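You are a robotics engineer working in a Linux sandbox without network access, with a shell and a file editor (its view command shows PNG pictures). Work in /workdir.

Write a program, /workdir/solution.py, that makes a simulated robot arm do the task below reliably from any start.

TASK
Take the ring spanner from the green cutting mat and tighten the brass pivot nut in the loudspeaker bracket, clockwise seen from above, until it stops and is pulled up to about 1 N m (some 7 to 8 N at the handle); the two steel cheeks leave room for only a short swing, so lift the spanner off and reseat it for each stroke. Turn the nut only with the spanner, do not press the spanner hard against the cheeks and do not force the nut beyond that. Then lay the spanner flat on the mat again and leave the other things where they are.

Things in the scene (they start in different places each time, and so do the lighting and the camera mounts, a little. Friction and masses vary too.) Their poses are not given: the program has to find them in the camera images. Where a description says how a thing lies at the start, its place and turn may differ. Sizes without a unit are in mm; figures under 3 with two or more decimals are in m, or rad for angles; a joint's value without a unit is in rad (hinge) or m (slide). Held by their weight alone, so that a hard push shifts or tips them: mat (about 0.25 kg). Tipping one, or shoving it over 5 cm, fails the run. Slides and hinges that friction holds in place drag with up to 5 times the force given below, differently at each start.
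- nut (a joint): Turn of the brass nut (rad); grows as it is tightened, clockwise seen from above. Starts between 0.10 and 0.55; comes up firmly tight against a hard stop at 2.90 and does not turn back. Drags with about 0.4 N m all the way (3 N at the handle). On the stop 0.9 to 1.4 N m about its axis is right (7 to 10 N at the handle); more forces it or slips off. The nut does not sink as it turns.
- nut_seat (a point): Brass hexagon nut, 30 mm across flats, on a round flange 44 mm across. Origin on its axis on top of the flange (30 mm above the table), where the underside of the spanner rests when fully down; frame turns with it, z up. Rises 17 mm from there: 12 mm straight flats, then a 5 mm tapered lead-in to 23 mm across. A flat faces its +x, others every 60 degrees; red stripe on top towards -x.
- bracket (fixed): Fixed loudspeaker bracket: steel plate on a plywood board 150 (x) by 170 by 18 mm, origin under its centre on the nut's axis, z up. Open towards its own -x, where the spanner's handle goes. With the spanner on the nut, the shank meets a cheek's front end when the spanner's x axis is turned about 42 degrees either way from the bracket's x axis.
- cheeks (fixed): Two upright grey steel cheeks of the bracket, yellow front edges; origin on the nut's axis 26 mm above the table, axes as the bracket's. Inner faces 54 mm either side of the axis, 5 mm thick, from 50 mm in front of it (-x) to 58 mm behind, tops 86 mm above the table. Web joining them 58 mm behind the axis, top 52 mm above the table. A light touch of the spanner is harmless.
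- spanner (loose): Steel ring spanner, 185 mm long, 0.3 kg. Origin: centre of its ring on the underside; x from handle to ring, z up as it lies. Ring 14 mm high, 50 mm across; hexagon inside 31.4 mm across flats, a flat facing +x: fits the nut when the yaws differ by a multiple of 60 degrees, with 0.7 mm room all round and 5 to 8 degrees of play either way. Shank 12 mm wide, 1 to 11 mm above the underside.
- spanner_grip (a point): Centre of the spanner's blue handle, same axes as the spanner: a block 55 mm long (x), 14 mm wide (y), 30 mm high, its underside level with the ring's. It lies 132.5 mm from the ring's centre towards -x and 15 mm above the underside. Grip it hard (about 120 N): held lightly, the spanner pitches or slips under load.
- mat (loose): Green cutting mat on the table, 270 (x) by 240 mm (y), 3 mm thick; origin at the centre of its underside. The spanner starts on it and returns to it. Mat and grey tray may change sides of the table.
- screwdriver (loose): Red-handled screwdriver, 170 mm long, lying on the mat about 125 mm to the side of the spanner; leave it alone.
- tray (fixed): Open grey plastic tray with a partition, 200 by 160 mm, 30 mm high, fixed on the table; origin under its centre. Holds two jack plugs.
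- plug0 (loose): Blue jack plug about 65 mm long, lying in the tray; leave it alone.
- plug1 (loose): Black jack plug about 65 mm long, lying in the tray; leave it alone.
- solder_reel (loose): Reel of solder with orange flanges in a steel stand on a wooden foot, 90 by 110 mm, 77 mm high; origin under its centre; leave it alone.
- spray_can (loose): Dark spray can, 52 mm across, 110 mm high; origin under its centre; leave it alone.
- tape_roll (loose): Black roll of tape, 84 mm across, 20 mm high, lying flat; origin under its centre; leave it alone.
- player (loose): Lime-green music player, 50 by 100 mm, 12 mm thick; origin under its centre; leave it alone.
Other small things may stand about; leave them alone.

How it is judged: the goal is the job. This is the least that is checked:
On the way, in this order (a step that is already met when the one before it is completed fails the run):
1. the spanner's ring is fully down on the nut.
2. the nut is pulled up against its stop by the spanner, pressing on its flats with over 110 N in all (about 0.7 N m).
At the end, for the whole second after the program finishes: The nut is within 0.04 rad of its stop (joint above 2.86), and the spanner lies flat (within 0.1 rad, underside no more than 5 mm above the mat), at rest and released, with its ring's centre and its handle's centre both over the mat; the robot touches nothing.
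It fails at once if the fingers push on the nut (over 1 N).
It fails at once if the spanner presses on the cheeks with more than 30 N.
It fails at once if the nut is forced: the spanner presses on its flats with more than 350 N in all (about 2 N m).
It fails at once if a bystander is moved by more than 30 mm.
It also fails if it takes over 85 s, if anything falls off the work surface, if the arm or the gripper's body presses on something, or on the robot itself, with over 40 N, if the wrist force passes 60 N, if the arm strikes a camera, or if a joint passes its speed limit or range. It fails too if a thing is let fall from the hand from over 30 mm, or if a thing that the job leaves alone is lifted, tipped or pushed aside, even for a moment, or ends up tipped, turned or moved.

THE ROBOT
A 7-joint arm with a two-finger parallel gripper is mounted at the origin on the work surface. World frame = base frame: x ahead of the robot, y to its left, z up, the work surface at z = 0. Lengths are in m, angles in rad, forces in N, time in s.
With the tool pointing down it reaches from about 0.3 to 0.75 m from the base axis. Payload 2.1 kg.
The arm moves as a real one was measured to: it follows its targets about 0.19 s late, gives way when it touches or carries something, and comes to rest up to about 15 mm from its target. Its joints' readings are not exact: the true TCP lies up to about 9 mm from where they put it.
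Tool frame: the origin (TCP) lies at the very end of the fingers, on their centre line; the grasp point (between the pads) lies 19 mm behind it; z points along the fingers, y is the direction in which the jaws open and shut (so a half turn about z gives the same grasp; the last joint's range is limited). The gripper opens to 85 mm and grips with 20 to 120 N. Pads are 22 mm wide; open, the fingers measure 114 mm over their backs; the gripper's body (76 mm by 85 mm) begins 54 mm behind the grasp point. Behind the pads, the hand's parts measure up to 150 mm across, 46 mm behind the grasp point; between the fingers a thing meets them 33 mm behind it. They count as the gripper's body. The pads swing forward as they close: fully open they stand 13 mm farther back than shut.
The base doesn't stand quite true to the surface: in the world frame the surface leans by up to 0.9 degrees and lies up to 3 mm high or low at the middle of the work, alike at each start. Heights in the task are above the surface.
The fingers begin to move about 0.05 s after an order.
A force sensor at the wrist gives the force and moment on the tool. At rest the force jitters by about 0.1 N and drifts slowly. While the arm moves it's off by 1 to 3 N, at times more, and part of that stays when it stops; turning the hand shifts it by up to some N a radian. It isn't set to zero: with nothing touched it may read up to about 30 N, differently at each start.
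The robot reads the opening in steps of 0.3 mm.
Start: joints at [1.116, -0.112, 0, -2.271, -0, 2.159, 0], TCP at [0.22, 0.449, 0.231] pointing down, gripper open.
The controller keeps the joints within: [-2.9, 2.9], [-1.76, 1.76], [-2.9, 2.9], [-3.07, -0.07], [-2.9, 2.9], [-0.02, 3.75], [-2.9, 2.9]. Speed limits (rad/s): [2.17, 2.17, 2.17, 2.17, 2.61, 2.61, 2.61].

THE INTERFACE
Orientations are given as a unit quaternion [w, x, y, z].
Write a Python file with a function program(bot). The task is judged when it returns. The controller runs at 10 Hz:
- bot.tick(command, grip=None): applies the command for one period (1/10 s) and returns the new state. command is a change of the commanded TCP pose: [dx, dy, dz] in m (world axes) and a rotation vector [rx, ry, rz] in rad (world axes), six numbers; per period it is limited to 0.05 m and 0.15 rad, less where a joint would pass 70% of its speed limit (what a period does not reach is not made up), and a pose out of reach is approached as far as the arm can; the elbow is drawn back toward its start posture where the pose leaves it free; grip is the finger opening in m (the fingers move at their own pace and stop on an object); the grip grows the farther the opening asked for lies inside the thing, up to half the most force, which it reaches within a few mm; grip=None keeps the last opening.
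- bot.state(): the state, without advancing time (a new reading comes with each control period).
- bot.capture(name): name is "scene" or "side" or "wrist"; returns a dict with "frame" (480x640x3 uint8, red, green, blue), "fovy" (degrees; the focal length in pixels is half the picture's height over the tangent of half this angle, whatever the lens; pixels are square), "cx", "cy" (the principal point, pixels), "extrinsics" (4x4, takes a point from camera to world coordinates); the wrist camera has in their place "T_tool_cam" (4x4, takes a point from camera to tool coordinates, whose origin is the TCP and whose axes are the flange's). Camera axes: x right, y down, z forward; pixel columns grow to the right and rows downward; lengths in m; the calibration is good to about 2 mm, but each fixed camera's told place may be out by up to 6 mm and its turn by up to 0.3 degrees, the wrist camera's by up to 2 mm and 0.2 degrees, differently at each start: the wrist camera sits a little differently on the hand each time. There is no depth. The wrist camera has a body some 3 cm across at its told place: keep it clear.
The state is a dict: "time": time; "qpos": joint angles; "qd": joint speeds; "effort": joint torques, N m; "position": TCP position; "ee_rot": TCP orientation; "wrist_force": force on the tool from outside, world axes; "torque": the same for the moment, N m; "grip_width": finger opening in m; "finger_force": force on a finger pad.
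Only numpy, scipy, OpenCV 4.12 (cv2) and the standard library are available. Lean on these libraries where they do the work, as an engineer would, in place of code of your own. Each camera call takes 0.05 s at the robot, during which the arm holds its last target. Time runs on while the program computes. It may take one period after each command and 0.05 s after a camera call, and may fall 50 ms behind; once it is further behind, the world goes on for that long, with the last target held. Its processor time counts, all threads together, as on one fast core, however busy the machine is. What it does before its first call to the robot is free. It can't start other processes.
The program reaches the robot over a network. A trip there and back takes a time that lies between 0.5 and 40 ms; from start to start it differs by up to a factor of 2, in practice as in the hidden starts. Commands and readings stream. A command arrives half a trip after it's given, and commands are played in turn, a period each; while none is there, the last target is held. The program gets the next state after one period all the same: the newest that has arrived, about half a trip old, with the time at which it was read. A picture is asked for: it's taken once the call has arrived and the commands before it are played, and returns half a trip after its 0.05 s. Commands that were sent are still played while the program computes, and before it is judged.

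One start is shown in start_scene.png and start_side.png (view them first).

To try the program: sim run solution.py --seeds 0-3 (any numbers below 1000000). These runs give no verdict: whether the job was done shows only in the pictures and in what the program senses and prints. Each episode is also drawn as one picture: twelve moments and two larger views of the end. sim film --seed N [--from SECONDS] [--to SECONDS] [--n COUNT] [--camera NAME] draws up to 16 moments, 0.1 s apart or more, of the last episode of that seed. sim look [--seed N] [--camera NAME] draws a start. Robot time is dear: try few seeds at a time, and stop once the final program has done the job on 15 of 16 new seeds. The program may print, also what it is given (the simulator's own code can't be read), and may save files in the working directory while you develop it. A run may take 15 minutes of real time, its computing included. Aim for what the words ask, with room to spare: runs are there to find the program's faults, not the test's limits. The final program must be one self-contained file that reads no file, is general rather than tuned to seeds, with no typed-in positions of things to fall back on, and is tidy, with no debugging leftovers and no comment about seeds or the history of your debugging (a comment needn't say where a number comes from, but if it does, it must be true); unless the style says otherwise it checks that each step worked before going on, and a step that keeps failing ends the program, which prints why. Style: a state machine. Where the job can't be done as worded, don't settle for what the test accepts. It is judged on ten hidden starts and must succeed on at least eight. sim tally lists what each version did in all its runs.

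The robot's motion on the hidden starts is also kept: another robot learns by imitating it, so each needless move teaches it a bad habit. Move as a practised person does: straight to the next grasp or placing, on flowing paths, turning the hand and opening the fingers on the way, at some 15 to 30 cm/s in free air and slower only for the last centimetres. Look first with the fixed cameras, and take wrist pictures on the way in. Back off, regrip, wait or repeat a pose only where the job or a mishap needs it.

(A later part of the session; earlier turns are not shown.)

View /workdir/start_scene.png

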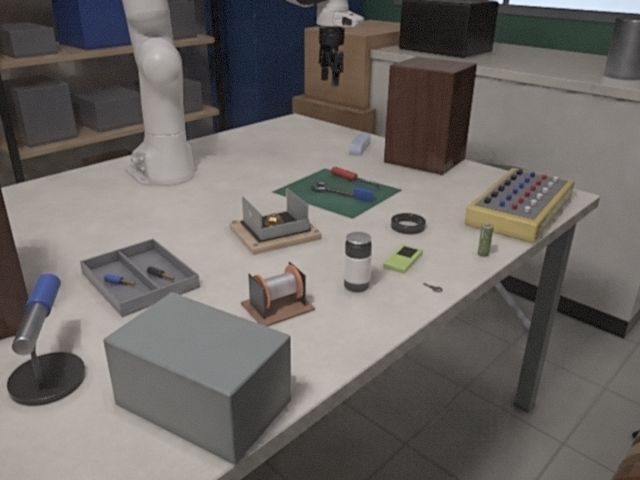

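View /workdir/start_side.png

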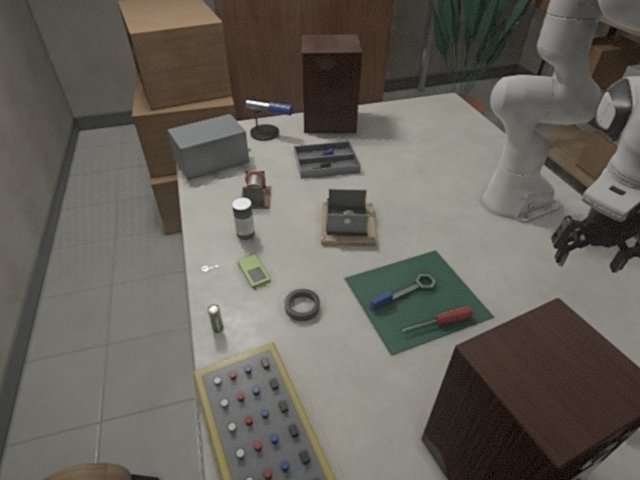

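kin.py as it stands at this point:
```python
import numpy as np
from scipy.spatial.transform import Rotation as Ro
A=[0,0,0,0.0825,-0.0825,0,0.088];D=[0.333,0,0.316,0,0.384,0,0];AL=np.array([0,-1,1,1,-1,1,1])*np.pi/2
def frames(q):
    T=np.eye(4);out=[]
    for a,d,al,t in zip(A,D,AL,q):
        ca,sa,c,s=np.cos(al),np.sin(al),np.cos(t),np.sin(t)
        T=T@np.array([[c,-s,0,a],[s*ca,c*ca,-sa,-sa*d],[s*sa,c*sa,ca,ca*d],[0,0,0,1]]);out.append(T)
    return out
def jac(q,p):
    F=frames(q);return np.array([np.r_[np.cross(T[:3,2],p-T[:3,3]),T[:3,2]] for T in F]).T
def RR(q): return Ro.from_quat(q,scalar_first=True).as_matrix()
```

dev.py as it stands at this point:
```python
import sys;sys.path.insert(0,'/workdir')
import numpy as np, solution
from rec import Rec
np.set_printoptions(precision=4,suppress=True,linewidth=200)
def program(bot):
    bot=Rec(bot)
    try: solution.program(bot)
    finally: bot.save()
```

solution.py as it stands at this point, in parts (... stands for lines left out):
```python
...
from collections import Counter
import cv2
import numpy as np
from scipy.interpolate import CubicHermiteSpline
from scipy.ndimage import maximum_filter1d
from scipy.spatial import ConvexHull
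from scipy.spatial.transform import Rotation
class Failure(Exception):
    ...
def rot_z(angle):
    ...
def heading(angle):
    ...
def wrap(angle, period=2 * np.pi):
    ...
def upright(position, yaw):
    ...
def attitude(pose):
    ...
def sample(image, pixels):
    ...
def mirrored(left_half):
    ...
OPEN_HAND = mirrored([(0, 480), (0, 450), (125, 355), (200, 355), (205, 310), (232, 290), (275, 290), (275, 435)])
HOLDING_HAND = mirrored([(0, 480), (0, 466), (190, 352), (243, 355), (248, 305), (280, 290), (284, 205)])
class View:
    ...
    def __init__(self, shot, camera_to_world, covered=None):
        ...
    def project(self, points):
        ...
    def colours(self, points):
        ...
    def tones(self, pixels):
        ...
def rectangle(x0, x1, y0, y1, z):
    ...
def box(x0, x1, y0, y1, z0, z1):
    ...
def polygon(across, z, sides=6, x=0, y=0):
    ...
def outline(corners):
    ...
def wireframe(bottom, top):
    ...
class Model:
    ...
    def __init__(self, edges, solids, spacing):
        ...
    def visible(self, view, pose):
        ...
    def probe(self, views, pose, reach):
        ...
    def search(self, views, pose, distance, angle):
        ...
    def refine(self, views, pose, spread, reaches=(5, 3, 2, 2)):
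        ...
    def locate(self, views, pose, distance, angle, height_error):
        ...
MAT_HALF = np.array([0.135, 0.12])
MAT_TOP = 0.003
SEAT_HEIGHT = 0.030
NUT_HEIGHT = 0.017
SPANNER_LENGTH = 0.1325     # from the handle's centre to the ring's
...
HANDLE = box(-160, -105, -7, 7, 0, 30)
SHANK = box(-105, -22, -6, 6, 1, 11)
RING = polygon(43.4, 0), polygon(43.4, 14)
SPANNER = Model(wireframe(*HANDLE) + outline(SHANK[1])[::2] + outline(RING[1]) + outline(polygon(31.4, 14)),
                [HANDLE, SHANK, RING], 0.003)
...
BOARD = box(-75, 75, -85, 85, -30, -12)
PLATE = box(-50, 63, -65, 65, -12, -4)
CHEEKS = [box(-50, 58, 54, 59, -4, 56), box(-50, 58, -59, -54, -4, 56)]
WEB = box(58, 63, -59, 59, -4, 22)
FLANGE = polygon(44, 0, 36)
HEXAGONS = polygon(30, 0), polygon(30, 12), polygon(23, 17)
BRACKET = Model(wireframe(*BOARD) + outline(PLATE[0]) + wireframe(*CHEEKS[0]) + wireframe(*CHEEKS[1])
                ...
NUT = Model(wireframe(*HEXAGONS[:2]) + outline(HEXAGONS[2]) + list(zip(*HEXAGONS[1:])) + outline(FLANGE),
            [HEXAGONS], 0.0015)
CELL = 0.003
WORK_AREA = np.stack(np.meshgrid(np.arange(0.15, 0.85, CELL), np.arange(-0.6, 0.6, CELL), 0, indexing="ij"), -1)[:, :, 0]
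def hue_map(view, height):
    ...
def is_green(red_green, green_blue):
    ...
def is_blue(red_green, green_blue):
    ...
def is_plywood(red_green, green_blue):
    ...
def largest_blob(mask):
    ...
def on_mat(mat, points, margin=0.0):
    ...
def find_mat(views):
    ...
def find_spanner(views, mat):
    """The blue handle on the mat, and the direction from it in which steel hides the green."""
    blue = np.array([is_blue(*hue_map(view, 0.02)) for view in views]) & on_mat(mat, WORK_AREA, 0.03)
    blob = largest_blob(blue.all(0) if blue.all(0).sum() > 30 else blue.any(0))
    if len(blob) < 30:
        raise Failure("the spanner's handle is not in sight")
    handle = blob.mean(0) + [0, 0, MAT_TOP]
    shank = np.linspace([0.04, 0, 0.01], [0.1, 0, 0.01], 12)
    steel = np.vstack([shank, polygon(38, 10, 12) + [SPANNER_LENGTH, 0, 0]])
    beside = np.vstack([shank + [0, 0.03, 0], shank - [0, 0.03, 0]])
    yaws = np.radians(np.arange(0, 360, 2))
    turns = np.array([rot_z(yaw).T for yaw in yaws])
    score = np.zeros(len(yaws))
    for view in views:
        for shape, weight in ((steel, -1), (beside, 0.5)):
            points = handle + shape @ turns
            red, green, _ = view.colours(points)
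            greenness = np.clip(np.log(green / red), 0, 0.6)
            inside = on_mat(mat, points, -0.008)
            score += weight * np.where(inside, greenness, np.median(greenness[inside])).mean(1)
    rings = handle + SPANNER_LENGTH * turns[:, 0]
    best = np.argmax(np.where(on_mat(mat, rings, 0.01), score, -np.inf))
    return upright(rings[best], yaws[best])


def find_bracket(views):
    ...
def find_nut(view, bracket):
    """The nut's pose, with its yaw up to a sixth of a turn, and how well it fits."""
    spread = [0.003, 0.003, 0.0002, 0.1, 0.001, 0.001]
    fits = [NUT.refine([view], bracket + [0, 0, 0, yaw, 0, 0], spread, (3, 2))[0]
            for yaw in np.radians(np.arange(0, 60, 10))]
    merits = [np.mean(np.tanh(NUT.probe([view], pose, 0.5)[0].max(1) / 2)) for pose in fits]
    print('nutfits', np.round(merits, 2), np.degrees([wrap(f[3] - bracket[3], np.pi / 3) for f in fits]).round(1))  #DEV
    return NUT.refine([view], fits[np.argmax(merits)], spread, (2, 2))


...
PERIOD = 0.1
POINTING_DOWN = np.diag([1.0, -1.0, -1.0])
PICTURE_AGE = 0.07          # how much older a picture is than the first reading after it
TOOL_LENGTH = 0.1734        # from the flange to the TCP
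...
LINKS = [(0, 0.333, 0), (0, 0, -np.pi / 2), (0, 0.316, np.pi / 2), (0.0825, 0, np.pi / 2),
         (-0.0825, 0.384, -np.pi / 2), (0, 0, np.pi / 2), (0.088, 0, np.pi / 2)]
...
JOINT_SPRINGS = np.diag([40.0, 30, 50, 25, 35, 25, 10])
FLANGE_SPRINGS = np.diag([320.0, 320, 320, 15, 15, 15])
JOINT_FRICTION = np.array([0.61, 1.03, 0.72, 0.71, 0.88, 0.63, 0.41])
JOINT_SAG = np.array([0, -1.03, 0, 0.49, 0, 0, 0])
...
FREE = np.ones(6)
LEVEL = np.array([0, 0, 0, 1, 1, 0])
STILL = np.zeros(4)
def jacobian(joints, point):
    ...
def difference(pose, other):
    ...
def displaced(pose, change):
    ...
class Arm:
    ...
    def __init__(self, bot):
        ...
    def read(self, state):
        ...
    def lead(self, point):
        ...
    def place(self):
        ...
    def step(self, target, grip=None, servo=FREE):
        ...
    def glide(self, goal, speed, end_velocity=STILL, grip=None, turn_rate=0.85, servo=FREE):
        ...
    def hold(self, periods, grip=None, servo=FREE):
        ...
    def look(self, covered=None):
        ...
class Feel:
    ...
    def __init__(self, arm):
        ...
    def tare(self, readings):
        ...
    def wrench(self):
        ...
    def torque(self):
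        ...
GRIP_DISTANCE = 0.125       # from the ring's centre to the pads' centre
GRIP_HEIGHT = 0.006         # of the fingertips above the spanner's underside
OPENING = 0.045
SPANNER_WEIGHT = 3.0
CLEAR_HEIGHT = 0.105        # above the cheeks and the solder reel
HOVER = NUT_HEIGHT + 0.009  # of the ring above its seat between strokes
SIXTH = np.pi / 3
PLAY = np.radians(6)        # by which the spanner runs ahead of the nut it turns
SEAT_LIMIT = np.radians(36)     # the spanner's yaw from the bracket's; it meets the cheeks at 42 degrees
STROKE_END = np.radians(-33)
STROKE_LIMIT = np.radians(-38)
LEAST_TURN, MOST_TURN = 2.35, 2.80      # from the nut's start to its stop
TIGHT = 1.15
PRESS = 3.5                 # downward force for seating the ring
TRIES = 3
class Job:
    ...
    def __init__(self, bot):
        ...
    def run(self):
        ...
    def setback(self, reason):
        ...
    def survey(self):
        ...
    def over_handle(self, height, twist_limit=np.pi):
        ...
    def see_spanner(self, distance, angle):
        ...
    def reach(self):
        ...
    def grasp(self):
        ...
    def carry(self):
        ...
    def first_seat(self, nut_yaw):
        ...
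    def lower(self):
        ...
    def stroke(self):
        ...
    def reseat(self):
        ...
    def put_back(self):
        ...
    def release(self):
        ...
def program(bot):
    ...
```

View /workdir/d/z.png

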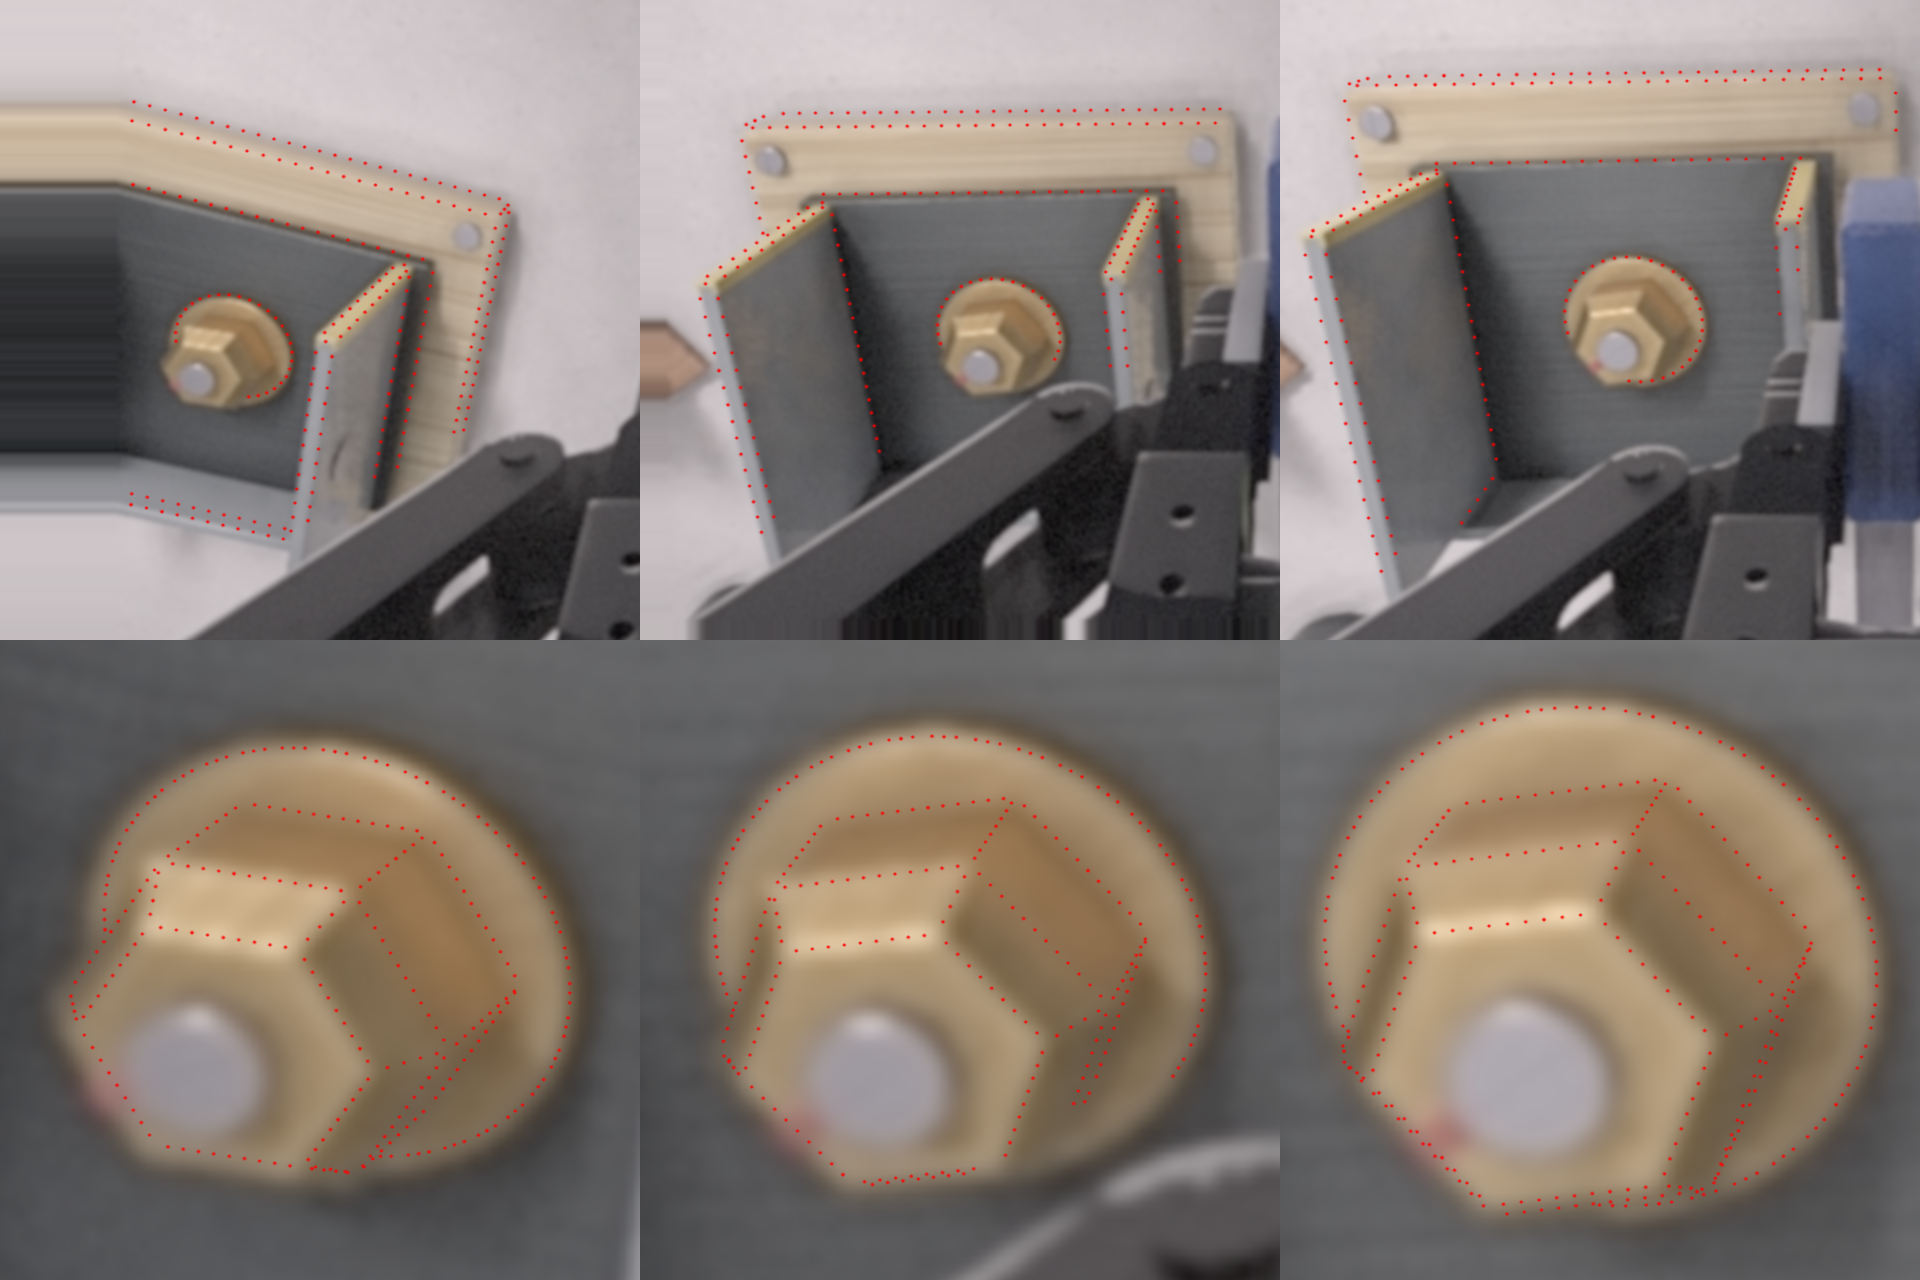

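```bash
cd /workdir; python3 - <<'E'
s=open('solution.py').read()
s=s.replace("0.0002, 0.1, 0.001","0.0002, 0.4, 0.001").replace("    return upright(rings[best], yaws[best])","    return SPANNER.locate(views, upright(rings[best], yaws[best]), 0.015, 0.14, 0.002)[0]")
open('solution.py','w').write(s)
E
cat > tr.py <<'E'
import numpy as np,pickle,sys,glob,os
from solution import *
from kin import RR
np.set_printoptions(precision=2,suppress=True,linewidth=220)
f=sys.argv[1] if sys.argv[1]!='last' else os.path.basename(max(glob.glob('d/r*.pkl'),key=os.path.getmtime))[:-4]
log,pics=pickle.load(open(f'd/{f}.pkl','rb'));t0,t1,st=map(float,sys.argv[2:5])
pt=np.array([.125,0,.006])
for i in range(0,len(log)-1,int(st)):
    s=log[i]
    if not t0<=s['time']<=t1: continue
    R=RR(s['ee_rot']);w=log[i+1]['wanted'];r=s['position']+R@pt;rw=w[0]+w[1]@pt
    print('%.1f %-8s'%(s['time'],s['tag']),'ring',np.round(r*1e3,1),'want-',np.round((rw-r)*1e3,1),'yaw %.1f'%np.degrees(np.arctan2(R[1,0],R[0,0])),np.round(np.degrees(difference(w,(r,R))[3:]),1),'F',np.round(s['wrist_force'],1),s['torque'],'%.1f'%(s['grip_width']*1e3))
E
sim run dev.py --seeds 4; python3 tr.py last 8 60 2
```

```text
seed 4: ran (34.08 s, 0.33 s of it while the program computed)
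  peaks (forces smoothed over 0.04 s; joint_speed as a share of its limit): {'wrist_N': 8.28, 'joint_speed': 0.48}
  printed:
    bracket [np.float64(0.41), np.float64(0.14), np.float64(0.12)] [ 0.7104 -0.0217  0.0328 -0.2565 -0.0004 -0.0031]
    survey [0.48   0.2865 0.003  0.     0.     0.    ] [ 0.579   0.2243  0.0039  0.2334 -0.0004 -0.0002]
    spanner [ 0.5864  0.2241  0.0069  0.2459 -0.0011 -0.0018] 0.85
    spanner [ 0.5843  0.2234  0.0076  0.2442 -0.0009 -0.0024] 0.88
    held [124.4874   0.0146   7.9389] [124.6454   0.582    7.9566] 0.54
    nutfits [0.71 0.7  0.67 0.63 0.65 0.7 ] [  4.5   6.1  16.8 -28.8 -11.5   0.2]
    bracket [ 0.7198 -0.0309  0.036  -0.2878 -0.0021 -0.0033] 0.64 nut [ 0.7208 -0.0308  0.036  -0.2003 -0.0021 -0.0033] 0.68
    seated [-2.5332  2.913  -0.685 ]
    stroke False turned 0.557 yaw -32.9 [0.06, 0.03, 0.04, 0.09, 0.09, 0.19, 0.77, 0.68, 0.75, 0.63, 0.65, 0.74, 0.67, 0.6, 0.59, 0.58]
    seated [-0.8553 -0.1207 -0.8899]
    stroke False turned 1.601 yaw -32.7 [-0.03, -0.02, 0.1, 0.13, 0.07, 0.49, 0.83, 0.76, 0.68, 0.65, 0.71, 0.56, 0.62, 0.53, 0.57, 0.41, 0.48, 0.42, 0.54, 0.53, 0.52, 0.36, 0.34, 0.29]
    seated [-0.0569  0.0779  0.0417]
    stroke True turned 2.434 yaw -20.5 [0.05, 0.02, 0.08, 0.08, 0.12, 0.43, 0.8, 0.78, 0.75, 0.73, 0.74, 0.75, 0.63, 0.52, 0.49, 0.5, 0.47, 0.45, 0.42, 0.43, 0.42, 0.47, 0.51, 0.5, 0.49, 0.38, 0.45, 0.43, 0.48, 0.42, 0.4, 0.43, 0.4, 0.54, 0.72, 0.85, 0.98, 1.08, 1.21, 1.25, 1.25]
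    down -0.023469797947581195
    saved r230388_322
seed 4 drawn, picture: /workdir/pics/film_11_4.png
1 run
8.0 carry    ring [724.9 -29.6 114.7] want- [ -5.2  -1.8 -16. ] yaw -11.9 [ 0.2 -0.3  0.5] F [-6.7  4.2 -4.9] [ 0.16  0.46 -0.07] 12.9
8.2 carry    ring [718.6 -29.8  98.9] want- [  0.3  -2.2 -13.9] yaw -11.5 [-0.  -0.2  0.1] F [-5.8  3.7 -5.5] [ 0.19  0.41 -0.07] 12.9
8.4 carry    ring [718.  -31.2  84.9] want- [  1.9  -0.1 -10.5] yaw -11.5 [-0.1 -0.2  0.1] F [-6.7  3.8 -5.5] [ 0.16  0.36 -0.06] 12.9
8.6 carry    ring [719.  -30.8  74.5] want- [ 2.1  0.3 -7.7] yaw -11.4 [-0.1 -0.1 -0. ] F [-5.9  3.5 -5.7] [ 0.16  0.36 -0.07] 12.9
8.8 lower    ring [719.5 -28.8  67.1] want- [ 1.7 -1.5 -5.7] yaw -11.3 [-0.2 -0.1 -0.2] F [-6.1  3.8 -5.4] [ 0.18  0.39 -0.06] 12.9
9.0 lower    ring [719.8 -28.6  61.9] want- [ 1.4 -1.8 -5.4] yaw -11.3 [-0.2 -0.1 -0.2] F [-6.1  3.7 -5.5] [ 0.17  0.37 -0.08] 12.9
9.2 lower    ring [720.1 -29.6  57.2] want- [ 1.2 -0.7 -5.5] yaw -11.4 [-0.2 -0.1 -0.1] F [-5.9  4.  -4.7] [ 0.16  0.38 -0.07] 12.9
9.4 lower    ring [720.2 -29.3  52.3] want- [ 1.1 -1.  -5.3] yaw -11.4 [-0.2 -0.  -0.1] F [-6.9  4.8 -3.7] [0.35 0.5  0.01] 12.9
9.6 lower    ring [719.5 -27.9  50.3] want- [ 1.4 -2.4 -5.9] yaw -11.5 [-0.2 -0.2  0.1] F [-8.8  4.2 -2.4] [ 0.29  0.89 -0.05] 12.9
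9.8 lower    ring [719.2 -27.8  49.7] want- [ 0.9 -2.3 -6.8] yaw -11.4 [ 0.1 -0.2 -0.1] F [-8.4  4.5 -1.7] [ 0.39  0.84 -0.02] 12.9
10.0 lower    ring [718.9 -27.5  48.9] want- [ 0.4 -2.5 -6.7] yaw -11.3 [ 0.2 -0.  -0.2] F [-9.2  4.5  0.1] [ 0.29  0.82 -0.06] 12.9
10.2 lower    ring [718.9 -27.4  48.6] want- [-0.6 -2.4 -5.6] yaw -11.4 [-0.   0.1 -0.1] F [-4.9  4.5 -5.8] [ 0.35  0.5  -0.05] 12.9
10.4 lower    ring [717.9 -27.5  46.4] want- [ 0.5 -2.3 -8.4] yaw -11.5 [-0.2  0.   0. ] F [-6.2  4.2 -5.2] [ 0.21  0.33 -0.04] 12.9
10.6 lower    ring [717.8 -27.3  40.3] want- [ 0.6 -2.4 -7.3] yaw -11.5 [-0.2  0.   0. ] F [-5.6  4.5 -5.2] [ 0.3   0.26 -0.  ] 12.9
10.8 lower    ring [718.7 -27.4  37.3] want- [-0.4 -2.4 -7.5] yaw -11.3 [ 0.1  0.2 -0.2] F [-8.3  4.5 -1.4] [0.34 0.56 0.01] 12.9
11.0 stroke   ring [718.6 -27.5  37.3] want- [-0.2 -2.3 -6.8] yaw -11.6 [ 0.2  0.2 -2.5] F [-7.3  5.1 -1.4] [0.4  0.29 0.08] 12.9
11.2 stroke   ring [718.5 -27.4  37.8] want- [-0.  -2.4 -6.7] yaw -14.2 [-0.   0.3 -5.9] F [-7.3  5.3 -2.9] [0.55 0.45 0.15] 12.9
11.4 stroke   ring [718.1 -28.   37.7] want- [ 0.4 -1.9 -6.7] yaw -19.5 [-0.   0.2 -7.5] F [-7.7  3.3 -2.5] [-0.17  0.58  0.56] 12.9
11.6 stroke   ring [718.2 -28.   38. ] want- [ 0.3 -1.9 -6.9] yaw -25.4 [ 0.1  0.2 -8.4] F [-7.2  3.4 -2.9] [-0.04  0.49  0.55] 12.9
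11.8 stroke   ring [718.3 -28.   38.4] want- [ 0.3 -2.  -7.1] yaw -32.1 [ 0.3  0.2 -8.6] F [-6.2  3.7 -2.4] [0.05 0.44 0.54] 12.9
12.0 stroke   ring [718.3 -28.1  38.5] want- [ 0.3 -2.1 -6.9] yaw -38.9 [ 0.2  0.2 -8.1] F [-6.   3.4 -2.6] [0.12 0.41 0.55] 12.9
12.2 stroke   ring [718.4 -28.   38.6] want- [ 0.2 -2.1 -6.8] yaw -44.9 [ 0.2  0.1 -5.8] F [-6.6  4.4 -2.7] [0.15 0.45 0.5 ] 12.9
12.4 stroke   ring [718.5 -28.   38.6] want- [ 0.1 -2.1 -6.7] yaw -48.6 [ 0.2  0.1 -2.8] F [-6.5  4.7 -2. ] [0.28 0.55 0.46] 12.9
12.6 stroke   ring [718.5 -28.1  38.6] want- [ 0.1 -1.5 -5.5] yaw -49.6 [ 0.2 -0.  -0.3] F [-7.   5.8 -2.1] [0.51 0.7  0.47] 12.9
12.8 stroke   ring [719.5 -27.2  38.5] want- [-0.6 -0.6 -1.3] yaw -48.3 [ 0.2 -0.1  3.1] F [-6.1  5.2 -2.1] [ 0.27  0.59 -0.11] 12.9
13.0 reseat   ring [719.5 -27.3  39. ] want- [-0.5  0.1  4.8] yaw -45.8 [-0.  -0.2  2.2] F [-4.8  5.7 -3.7] [ 0.43  0.37 -0.06] 12.9
13.2 reseat   ring [719.7 -27.5  41.3] want- [-0.7  0.1 11.9] yaw -44.1 [-0.1 -0.2  0.5] F [-4.6  5.8 -6. ] [ 0.47  0.5  -0.04] 12.9
13.4 reseat   ring [719.9 -27.2  50.7] want- [-0.9 -0.5 10.6] yaw -43.8 [ 0.  -0.1  0.4] F [-4.7  5.3 -5.7] [ 0.31  0.41 -0.08] 12.9
13.6 reseat   ring [721.5 -26.8  62.9] want- [-2.7 -1.   4.2] yaw -43.1 [0.1 0.1 3.5] F [-4.2  5.5 -5.5] [ 0.36  0.27 -0.06] 12.9
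13.8 reseat   ring [722.4 -26.4  67.3] want- [-3.6 -1.3  3.4] yaw -39.0 [-0.   0.1  8.1] F [-4.2  5.1 -5.6] [ 0.38  0.26 -0.07] 12.9
14.0 reseat   ring [721.7 -28.8  67.4] want- [-2.9  1.2  4.7] yaw -30.6 [ 0.1 -0.3 11.4] F [-5.5  5.7 -4.7] [ 0.31  0.32 -0.07] 12.9
14.2 reseat   ring [721.6 -31.1  70.1] want- [-2.9  3.6  1.6] yaw -19.4 [-0.  -0.2 12.8] F [-5.7  4.1 -5. ] [ 0.22  0.36 -0.08] 12.9
14.4 reseat   ring [720.2 -31.6  72. ] want- [-1.7  4.2 -2.1] yaw -7.2 [-0.  -0.1 12.1] F [-5.7  2.9 -4.8] [ 0.14  0.41 -0.07] 12.9
14.6 reseat   ring [718.4 -31.3  70.9] want- [ 0.1  4.  -4. ] yaw 4.0 [ 0.  -0.1  9.4] F [-6.4  2.4 -4.7] [ 0.04  0.39 -0.07] 12.9
14.8 reseat   ring [716.6 -30.5  68. ] want- [ 1.9  3.3 -4.7] yaw 12.1 [ 0.  -0.   4.5] F [-7.1  1.5 -5.1] [-0.01  0.41 -0.06] 12.9
15.0 lower    ring [717.5 -29.8  63.7] want- [ 1.   2.5 -5.4] yaw 15.3 [ 0.  -0.   1.3] F [-6.7  1.7 -5.3] [-0.06  0.39 -0.07] 12.9
15.2 lower    ring [718.2 -27.9  58.5] want- [ 0.2  0.6 -5. ] yaw 15.6 [ 0. -0.  1.] F [-6.5  2.5 -5.5] [ 0.05  0.4  -0.08] 12.9
15.4 lower    ring [717.9 -26.4  53.8] want- [ 0.5 -0.9 -5.4] yaw 16.2 [-0.  -0.   0.4] F [-6.9  2.1 -5.1] [ 0.02  0.41 -0.08] 12.9
15.6 lower    ring [718.2 -26.2  50.2] want- [ 0.2 -1.1 -6.3] yaw 16.6 [ 0.   0.1 -0. ] F [-7.4  1.5 -4.2] [-0.2   0.45 -0.14] 12.9
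15.8 lower    ring [717.7 -27.3  48.2] want- [ 0.4 -0.1 -7.2] yaw 16.6 [ 0.  -0.   0.1] F [-9.3  1.7 -1.9] [-0.05  0.7  -0.07] 12.9
16.0 lower    ring [717.4 -27.1  43.6] want- [ 0.4 -0.3 -5.5] yaw 16.6 [-0.  -0.1  0. ] F [-7.   1.6 -5.5] [-0.1   0.42 -0.12] 12.9
16.2 lower    ring [717.5 -27.1  38.8] want- [ 0.4 -0.3 -5.7] yaw 16.6 [-0. -0.  0.] F [-7.5  2.3 -5.3] [-0.01  0.41 -0.09] 12.9
16.4 lower    ring [717.6 -27.4  36.4] want- [-0.  -0.1 -6.6] yaw 16.7 [-0.   0.  -0.1] F [-9.9  2.5 -1.1] [0.14 0.75 0.04] 12.9
16.6 stroke   ring [717.6 -27.4  36.2] want- [-0.  -0.1 -5.4] yaw 16.7 [ 0.1  0.  -2.6] F [-9.8  1.8 -0.3] [0.16 0.76 0.08] 12.9
16.8 stroke   ring [717.5 -27.7  36.6] want- [ 0.1  0.2 -4.4] yaw 14.2 [ 0.2 -0.  -6.2] F [-9.8  2.1 -1.2] [0.06 0.76 0.08] 12.9
17.0 stroke   ring [717.7 -28.7  36.8] want- [-0.   1.1 -3.9] yaw 9.1 [ 0.3 -0.  -7.9] F [-8.4  0.6 -2.1] [-0.34  0.67  0.59] 12.9
17.2 stroke   ring [717.8 -28.1  37.1] want- [-0.   0.6 -3.7] yaw 2.8 [ 0.4 -0.1 -8.5] F [-8.4  0.9 -2.3] [-0.48  0.59  0.44] 12.9
17.4 stroke   ring [717.9 -28.   37.3] want- [-0.   0.3 -3.3] yaw -4.1 [ 0.3 -0.1 -8.6] F [-7.3  0.7 -2.8] [-0.42  0.32  0.44] 12.9
17.6 stroke   ring [718.1 -28.   38.5] want- [-0.2  0.3 -4.7] yaw -10.9 [ 0.3  0.1 -8.6] F [-5.   1.4 -5.4] [-0.33  0.16  0.49] 12.9
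17.8 stroke   ring [718.2 -27.8  38.4] want- [-0.3  0.1 -5. ] yaw -17.8 [ 0.3  0.2 -8.6] F [-6.2  1.9 -3. ] [-0.26  0.39  0.48] 12.9
18.0 stroke   ring [718.3 -27.9  38.5] want- [-0.3  0.  -5.2] yaw -24.6 [ 0.2  0.2 -8.6] F [-5.7  2.5 -3.7] [-0.2   0.38  0.5 ] 12.9
18.2 stroke   ring [718.3 -27.9  38.6] want- [-0.3 -0.  -5.4] yaw -31.5 [ 0.2  0.2 -8.6] F [-6.1  2.4 -4.2] [-0.12  0.35  0.53] 12.9
18.4 stroke   ring [718.3 -28.   38.8] want- [-0.3 -0.  -6. ] yaw -38.3 [ 0.2  0.2 -8.2] F [-6.4  2.8 -3.2] [-0.07  0.32  0.52] 12.9
18.6 stroke   ring [718.4 -27.9  38.8] want- [-0.4 -0.1 -5.9] yaw -44.4 [ 0.2  0.2 -6. ] F [-5.7  3.6 -3.2] [-0.04  0.36  0.49] 12.9
18.8 stroke   ring [718.5 -28.   38.7] want- [-0.5 -0.1 -5.8] yaw -48.4 [ 0.2  0.1 -3. ] F [-5.8  3.7 -3.2] [0.07 0.47 0.45] 12.9
19.0 stroke   ring [718.6 -28.   38.7] want- [-0.5  0.  -5.1] yaw -49.4 [ 0.2  0.  -0.3] F [-6.6  4.9 -2.5] [0.28 0.65 0.44] 12.9
19.2 stroke   ring [719.5 -27.1  38.5] want- [-1.4 -0.7 -2.1] yaw -48.1 [ 0.2 -0.1  3.1] F [-6.6  5.2 -1.9] [ 0.19  0.56 -0.1 ] 12.9
19.4 reseat   ring [719.5 -27.2  38.8] want- [-1.4 -0.6  3.6] yaw -45.5 [-0.1 -0.1  2.1] F [-5.1  5.5 -3.8] [ 0.38  0.29 -0.05] 12.9
19.6 reseat   ring [719.5 -27.6  40.8] want- [-1.4 -0.2 11.3] yaw -43.8 [-0.2 -0.1  0.4] F [-4.7  5.3 -5.8] [ 0.49  0.4  -0.01] 12.9
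19.8 reseat   ring [719.6 -27.5  49.6] want- [-1.6 -0.4 10.8] yaw -43.5 [ 0.  -0.   0.3] F [-4.7  5.6 -5.5] [ 0.35  0.31 -0.05] 12.9
20.0 reseat   ring [720.5 -27.   61.7] want- [-2.5 -0.8  4.7] yaw -43.0 [0.1 0.1 3.5] F [-3.6  5.  -5.1] [ 0.35  0.27 -0.06] 12.9
20.2 reseat   ring [721.5 -26.1  66.4] want- [-3.5 -1.6  3.5] yaw -38.8 [-0.1  0.   8.1] F [-4.   5.8 -4.8] [ 0.38  0.26 -0.07] 12.9
20.4 reseat   ring [720.8 -28.7  66.6] want- [-2.9  1.1  4.7] yaw -30.3 [-0.  -0.3 11.3] F [-4.3  5.  -5.4] [ 0.31  0.32 -0.07] 12.9
20.6 reseat   ring [720.7 -31.   69.1] want- [-2.8  3.5  1.8] yaw -19.1 [-0.  -0.2 12.7] F [-6.   4.2 -4.9] [ 0.23  0.37 -0.07] 12.9
20.8 reseat   ring [719.3 -31.3  71.1] want- [-1.6  3.9 -2. ] yaw -7.0 [-0.1 -0.1 12.1] F [-7.1  2.9 -4.9] [ 0.14  0.41 -0.07] 12.9
21.0 reseat   ring [717.5 -31.1  70.1] want- [ 0.1  3.8 -4. ] yaw 4.2 [-0.  -0.1  9.3] F [-6.9  2.7 -5.2] [ 0.06  0.4  -0.07] 12.9
21.2 reseat   ring [715.6 -30.5  67.1] want- [ 2.   3.1 -4.7] yaw 12.3 [ 0.  -0.   4.5] F [-6.8  2.1 -5.4] [-0.02  0.41 -0.06] 12.9
21.4 lower    ring [716.5 -29.8  62.7] want- [ 1.1  2.4 -5.2] yaw 15.4 [-0.  -0.   1.3] F [-6.8  2.  -5.3] [-0.05  0.39 -0.08] 12.9
21.6 lower    ring [717.3 -27.9  57.5] want- [ 0.3  0.5 -5. ] yaw 15.7 [-0.  -0.   1.1] F [-7.2  2.3 -5.3] [ 0.04  0.4  -0.07] 12.9
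21.8 lower    ring [717.1 -26.5  52.9] want- [ 0.5 -0.9 -5.3] yaw 16.3 [-0.  -0.   0.5] F [-7.1  2.2 -5.1] [ 0.01  0.39 -0.07] 12.9
22.0 lower    ring [717.4 -26.5  49.5] want- [ 0.1 -1.  -6.1] yaw 16.8 [-0.   0.1  0. ] F [-6.9  1.8 -4.4] [-0.19  0.37 -0.16] 12.9
22.2 lower    ring [717.1 -27.   46.2] want- [ 0.5 -0.4 -6.8] yaw 16.7 [-0.   0.   0.1] F [-6.7  2.  -5.4] [-0.13  0.41 -0.14] 12.9
22.4 lower    ring [717.  -26.9  40.8] want- [ 0.5 -0.5 -6.4] yaw 16.7 [-0.   0.   0.1] F [-6.5  2.4 -5.2] [-0.07  0.33 -0.13] 12.9
22.6 lower    ring [717.5 -27.1  36.5] want- [ 0.  -0.3 -6.9] yaw 16.7 [-0.1  0.1  0.1] F [-8.9  1.8 -1.3] [-0.11  0.68 -0.03] 12.9
22.8 stroke   ring [717.5 -27.3  36.4] want- [-0.1 -0.2 -6.7] yaw 16.7 [-0.   0.1 -0.8] F [-9.7  2.1 -0.8] [0.11 0.67 0.  ] 12.9
23.0 stroke   ring [717.7 -27.7  36. ] want- [-0.2  0.2 -5.2] yaw 16.0 [ 0.2  0.1 -4.4] F [-11.1   2.3   0.4] [0.16 0.93 0.12] 12.9
23.2 stroke   ring [717.4 -27.7  36.7] want- [ 0.   0.2 -4.7] yaw 11.9 [ 0.1 -0.  -7.2] F [-8.8  1.  -2.1] [-0.59  0.59  0.23] 12.9
23.4 stroke   ring [717.7 -28.4  36.8] want- [-0.2  0.8 -4.2] yaw 6.3 [ 0.3 -0.1 -8.5] F [-8.9  0.6 -1.8] [-0.42  0.68  0.5 ] 12.9
23.6 stroke   ring [717.9 -28.   37.1] want- [-0.2  0.4 -4.1] yaw -0.4 [ 0.3 -0.1 -8.6] F [-9.3  0.8 -2.8] [-0.44  0.68  0.45] 12.9
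23.8 stroke   ring [718.  -27.9  37.8] want- [-0.3  0.2 -4.6] yaw -7.3 [ 0.3  0.  -8.6] F [-5.7  0.6 -4.5] [-0.4   0.08  0.47] 12.9
24.0 stroke   ring [718.1 -27.9  37.9] want- [-0.4  0.1 -5.4] yaw -14.1 [ 0.2  0.2 -8.3] F [-7.4  2.5 -3. ] [-0.31  0.46  0.45] 12.9
24.2 stroke   ring [718.3 -27.7  38.2] want- [-0.5 -0.1 -5.7] yaw -20.4 [ 0.3  0.2 -6.3] F [-6.5  2.3 -3.5] [-0.3   0.41  0.43] 12.9
24.4 stroke   ring [718.3 -27.7  38.2] want- [-0.5 -0.1 -5.6] yaw -24.7 [ 0.3  0.2 -3.8] F [-6.7  2.7 -3. ] [-0.22  0.45  0.42] 12.9
24.6 stroke   ring [718.3 -27.9  38.2] want- [-0.5  0.  -5.5] yaw -26.7 [ 0.2  0.1 -2.9] F [-6.9  3.6 -3.1] [-0.02  0.48  0.5 ] 12.9
24.8 stroke   ring [718.3 -27.9  38.3] want- [-0.5  0.1 -5.4] yaw -27.9 [ 0.2  0.1 -2.9] F [-6.7  3.5 -2.6] [0.04 0.47 0.53] 12.9
25.0 stroke   ring [718.3 -28.   38.3] want- [-0.5  0.1 -5.3] yaw -29.0 [ 0.2  0.1 -2.9] F [-6.9  3.4 -3. ] [0.07 0.47 0.54] 12.9
25.2 stroke   ring [718.3 -28.   38.3] want- [-0.5  0.2 -5.2] yaw -30.1 [ 0.2  0.1 -2.9] F [-6.5  4.4 -2.9] [0.14 0.47 0.55] 12.9
25.4 stroke   ring [718.3 -28.1  38.4] want- [-0.4  0.2 -5.1] yaw -31.3 [ 0.2  0.1 -2.9] F [-6.8  4.3 -3.1] [0.16 0.48 0.56] 12.9
25.6 stroke   ring [718.3 -28.1  38.4] want- [-0.4  0.2 -5.1] yaw -32.4 [ 0.2  0.1 -2.9] F [-6.6  4.3 -3.2] [0.18 0.48 0.57] 12.9
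25.8 stroke   ring [718.3 -28.1  38.4] want- [-0.4  0.2 -5.1] yaw -33.6 [ 0.2  0.1 -2.9] F [-6.8  4.2 -3. ] [0.19 0.47 0.56] 12.9
26.0 stroke   ring [718.2 -28.1  38.4] want- [-0.4  0.2 -5. ] yaw -34.7 [ 0.2  0.1 -2.9] F [-7.1  3.9 -2.5] [-0.11  0.55  0.6 ] 12.9
26.2 stroke   ring [717.8 -28.8  38.3] want- [ 0.1  0.9 -4.6] yaw -35.6 [ 0.2 -0.1 -3.2] F [-7.5  3.5 -3.1] [-0.11  0.65  0.85] 12.9
26.4 stroke   ring [717.4 -29.3  38.3] want- [ 0.5  1.4 -4.4] yaw -36.3 [ 0.2 -0.2 -3.3] F [-7.8  3.  -2.9] [-0.23  0.76  1.  ] 12.9
26.6 stroke   ring [717.1 -29.6  38.2] want- [ 0.7  1.7 -4.2] yaw -36.9 [ 0.2 -0.2 -3. ] F [-7.9  2.5 -2.5] [-0.46  0.87  1.11] 12.9
26.8 stroke   ring [717.1 -29.6  38.2] want- [ 0.7  1.7 -3.9] yaw -36.9 [ 0.2 -0.2 -2.8] F [-8.   2.1 -2.6] [-0.53  0.82  1.09] 12.9
27.0 stroke   ring [717.6 -28.9  38.1] want- [ 0.3  1.2 -2.6] yaw -36.5 [ 0.1 -0.2  1.9] F [-7.8  2.9 -2.4] [-0.42  0.78  0.85] 12.9
27.2 put_back ring [718.9 -27.2  38.2] want- [-0.9 -0.4 -0.3] yaw -33.9 [-0.1 -0.2  2.5] F [-6.4  5.3 -2.7] [0.17 0.53 0.11] 12.9
27.4 put_back ring [719.  -27.   38.6] want- [-1.  -0.6  5.5] yaw -32.0 [-0.3 -0.1  1.5] F [-5.2  5.2 -4.7] [ 0.29  0.25 -0.  ] 12.9
27.6 put_back ring [719.  -27.1  41.5] want- [-1.  -0.5 13.5] yaw -31.2 [-0.2 -0.   0.3] F [-5.7  4.8 -6.1] [ 0.34  0.31 -0.02] 12.9
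27.8 put_back ring [719.  -27.   53.1] want- [-1.  -0.6 17.6] yaw -31.0 [-0.1 -0.1 -0. ] F [-5.4  4.9 -5.6] [ 0.29  0.32 -0.04] 12.9
28.0 put_back ring [718.8 -26.8  71.4] want- [-0.8 -0.8 21.5] yaw -30.9 [-0.1 -0.  -0. ] F [-5.2  4.6 -5.5] [ 0.26  0.32 -0.05] 12.9
28.2 put_back ring [717.3 -26.7  92.6] want- [-1.6  2.1 27.3] yaw -30.9 [-0.1 -0.   0.3] F [-5.4  4.9 -5.9] [ 0.26  0.32 -0.05] 12.9
28.4 put_back ring [714.7 -23.4 118.1] want- [-14.5  21.2  21.4] yaw -30.5 [-0.1 -0.1  2.8] F [-4.5  3.9 -4.5] [ 0.11  0.31 -0.08] 12.9
28.6 put_back ring [707.5   1.  140.5] want- [-34.   34.9  10.6] yaw -27.5 [-0.5  0.3  4.6] F [-4.2  4.4 -4.2] [ 0.13  0.12 -0.07] 12.9
28.8 put_back ring [680.   42.7 148.7] want- [-39.2  39.8   6.1] yaw -22.6 [-0.3 -0.2  5.7] F [-4.6  4.7 -5.7] [ 0.19  0.26 -0.07] 12.9
29.0 put_back ring [642.9  90.5 151.4] want- [-36.   40.4  -0.5] yaw -16.8 [-0.1 -0.7  6. ] F [-6.   4.8 -5.6] [ 0.23  0.34 -0.06] 12.9
29.2 put_back ring [608.8 135.6 150.2] want- [-32.1  38.6 -10.5] yaw -10.9 [ 0.1 -0.3  5.4] F [-6.7  4.5 -4.5] [ 0.22  0.38 -0.06] 12.9
29.4 put_back ring [577.6 175.5 139.6] want- [-22.6  29.7 -17.8] yaw -5.5 [ 0.3 -0.1  4. ] F [-6.2  3.9 -4.4] [ 0.24  0.45 -0.06] 12.9
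29.6 put_back ring [554.6 204.4 121.7] want- [ -8.   12.7 -24.8] yaw -1.7 [0.2 0.  1.7] F [-7.1  4.7 -5. ] [ 0.27  0.5  -0.05] 12.9
29.8 put_back ring [545.1 215.6  98.9] want- [ -1.    5.  -27.6] yaw -0.4 [-0.1  0.1  0.8] F [-6.2  2.9 -5.3] [ 0.2   0.43 -0.06] 12.9
30.0 put_back ring [543.5 218.3  72.8] want- [  0.9   1.9 -24.2] yaw 0.4 [-0.1 -0.   0. ] F [-6.9  2.7 -4.4] [ 0.16  0.39 -0.07] 12.9
30.2 put_back ring [544.2 217.3  49.3] want- [  1.6   1.  -18. ] yaw 0.4 [-0.1 -0.1 -0.2] F [-6.   3.3 -5.9] [ 0.14  0.39 -0.08] 12.9
30.4 put_back ring [544.3 215.8  31.9] want- [  2.3   1.3 -10.3] yaw 0.2 [-0.1 -0.1 -0.2] F [-6.5  3.4 -6.5] [ 0.13  0.38 -0.07] 12.9
30.6 put_back ring [545.2 216.3  22.4] want- [ 1.4  0.8 -5.8] yaw 0.1 [-0.1 -0.1 -0.1] F [-6.4  3.3 -5.4] [ 0.15  0.38 -0.08] 12.9
30.8 put_back ring [546.6 216.9  18. ] want- [-0.   0.2 -6.4] yaw 0.1 [-0.2 -0.1 -0.1] F [-6.6  3.  -4.8] [ 0.15  0.37 -0.08] 12.9
31.0 put_back ring [546.5 216.5  13. ] want- [ 0.1  0.6 -6.5] yaw 0.1 [-0.1 -0.  -0.1] F [-6.6  3.3 -5.7] [ 0.14  0.39 -0.07] 12.9
31.2 put_back ring [547.  216.8   9.3] want- [-0.4  0.3 -7.7] yaw 0.1 [-0.2  0.1 -0.1] F [-6.2  3.3 -4.1] [ 0.15  0.27 -0.07] 12.9
31.4 put_back ring [548.1 217.4   9.6] want- [ -1.5  -0.3 -13. ] yaw 0.1 [-0.2  0.3 -0.1] F [-8.2  2.6  2.5] [-0.01  0.91 -0.07] 12.9
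31.6 release  ring [547.7 217.2   8.1] want- [-1.1 -0.1  1.4] yaw 0.1 [-0.1  0.2 -0.1] F [-6.6  3.3 -2.1] [ 0.16  0.28 -0.08] 24.9
31.8 release  ring [548.1 217.1   9.7] want- [-1.5 -0.1 -0.1] yaw 0.1 [-0.   0.1 -0.1] F [-6.7  3.4 -1.8] [ 0.14  0.25 -0.08] 44.9
32.0 release  ring [548.2 217.   10.5] want- [-1.6  0.1 16.9] yaw -0.0 [-0.1  0.1  0. ] F [-6.4  3.1 -2.5] [ 0.16  0.25 -0.08] 44.9
32.2 release  ring [547.9 215.7  23.4] want- [-1.3  1.4 40.7] yaw -0.1 [ 0.  -0.3  0.1] F [-6.3  3.3 -2.9] [ 0.15  0.25 -0.07] 44.9
32.4 release  ring [549.8 214.6  60.8] want- [-3.2  2.5 33.7] yaw -0.2 [ 0.1 -0.1  0.2] F [-5.7  3.4 -2.2] [ 0.15  0.23 -0.08] 44.9
32.6 release  ring [549.4 215.3  98.3] want- [-2.8  1.8  1.3] yaw -0.1 [-0.1  0.5  0.1] F [-7.5  2.7 -0.4] [ 0.13  0.27 -0.07] 44.9
```

View /workdir/pics/film_11_4.png

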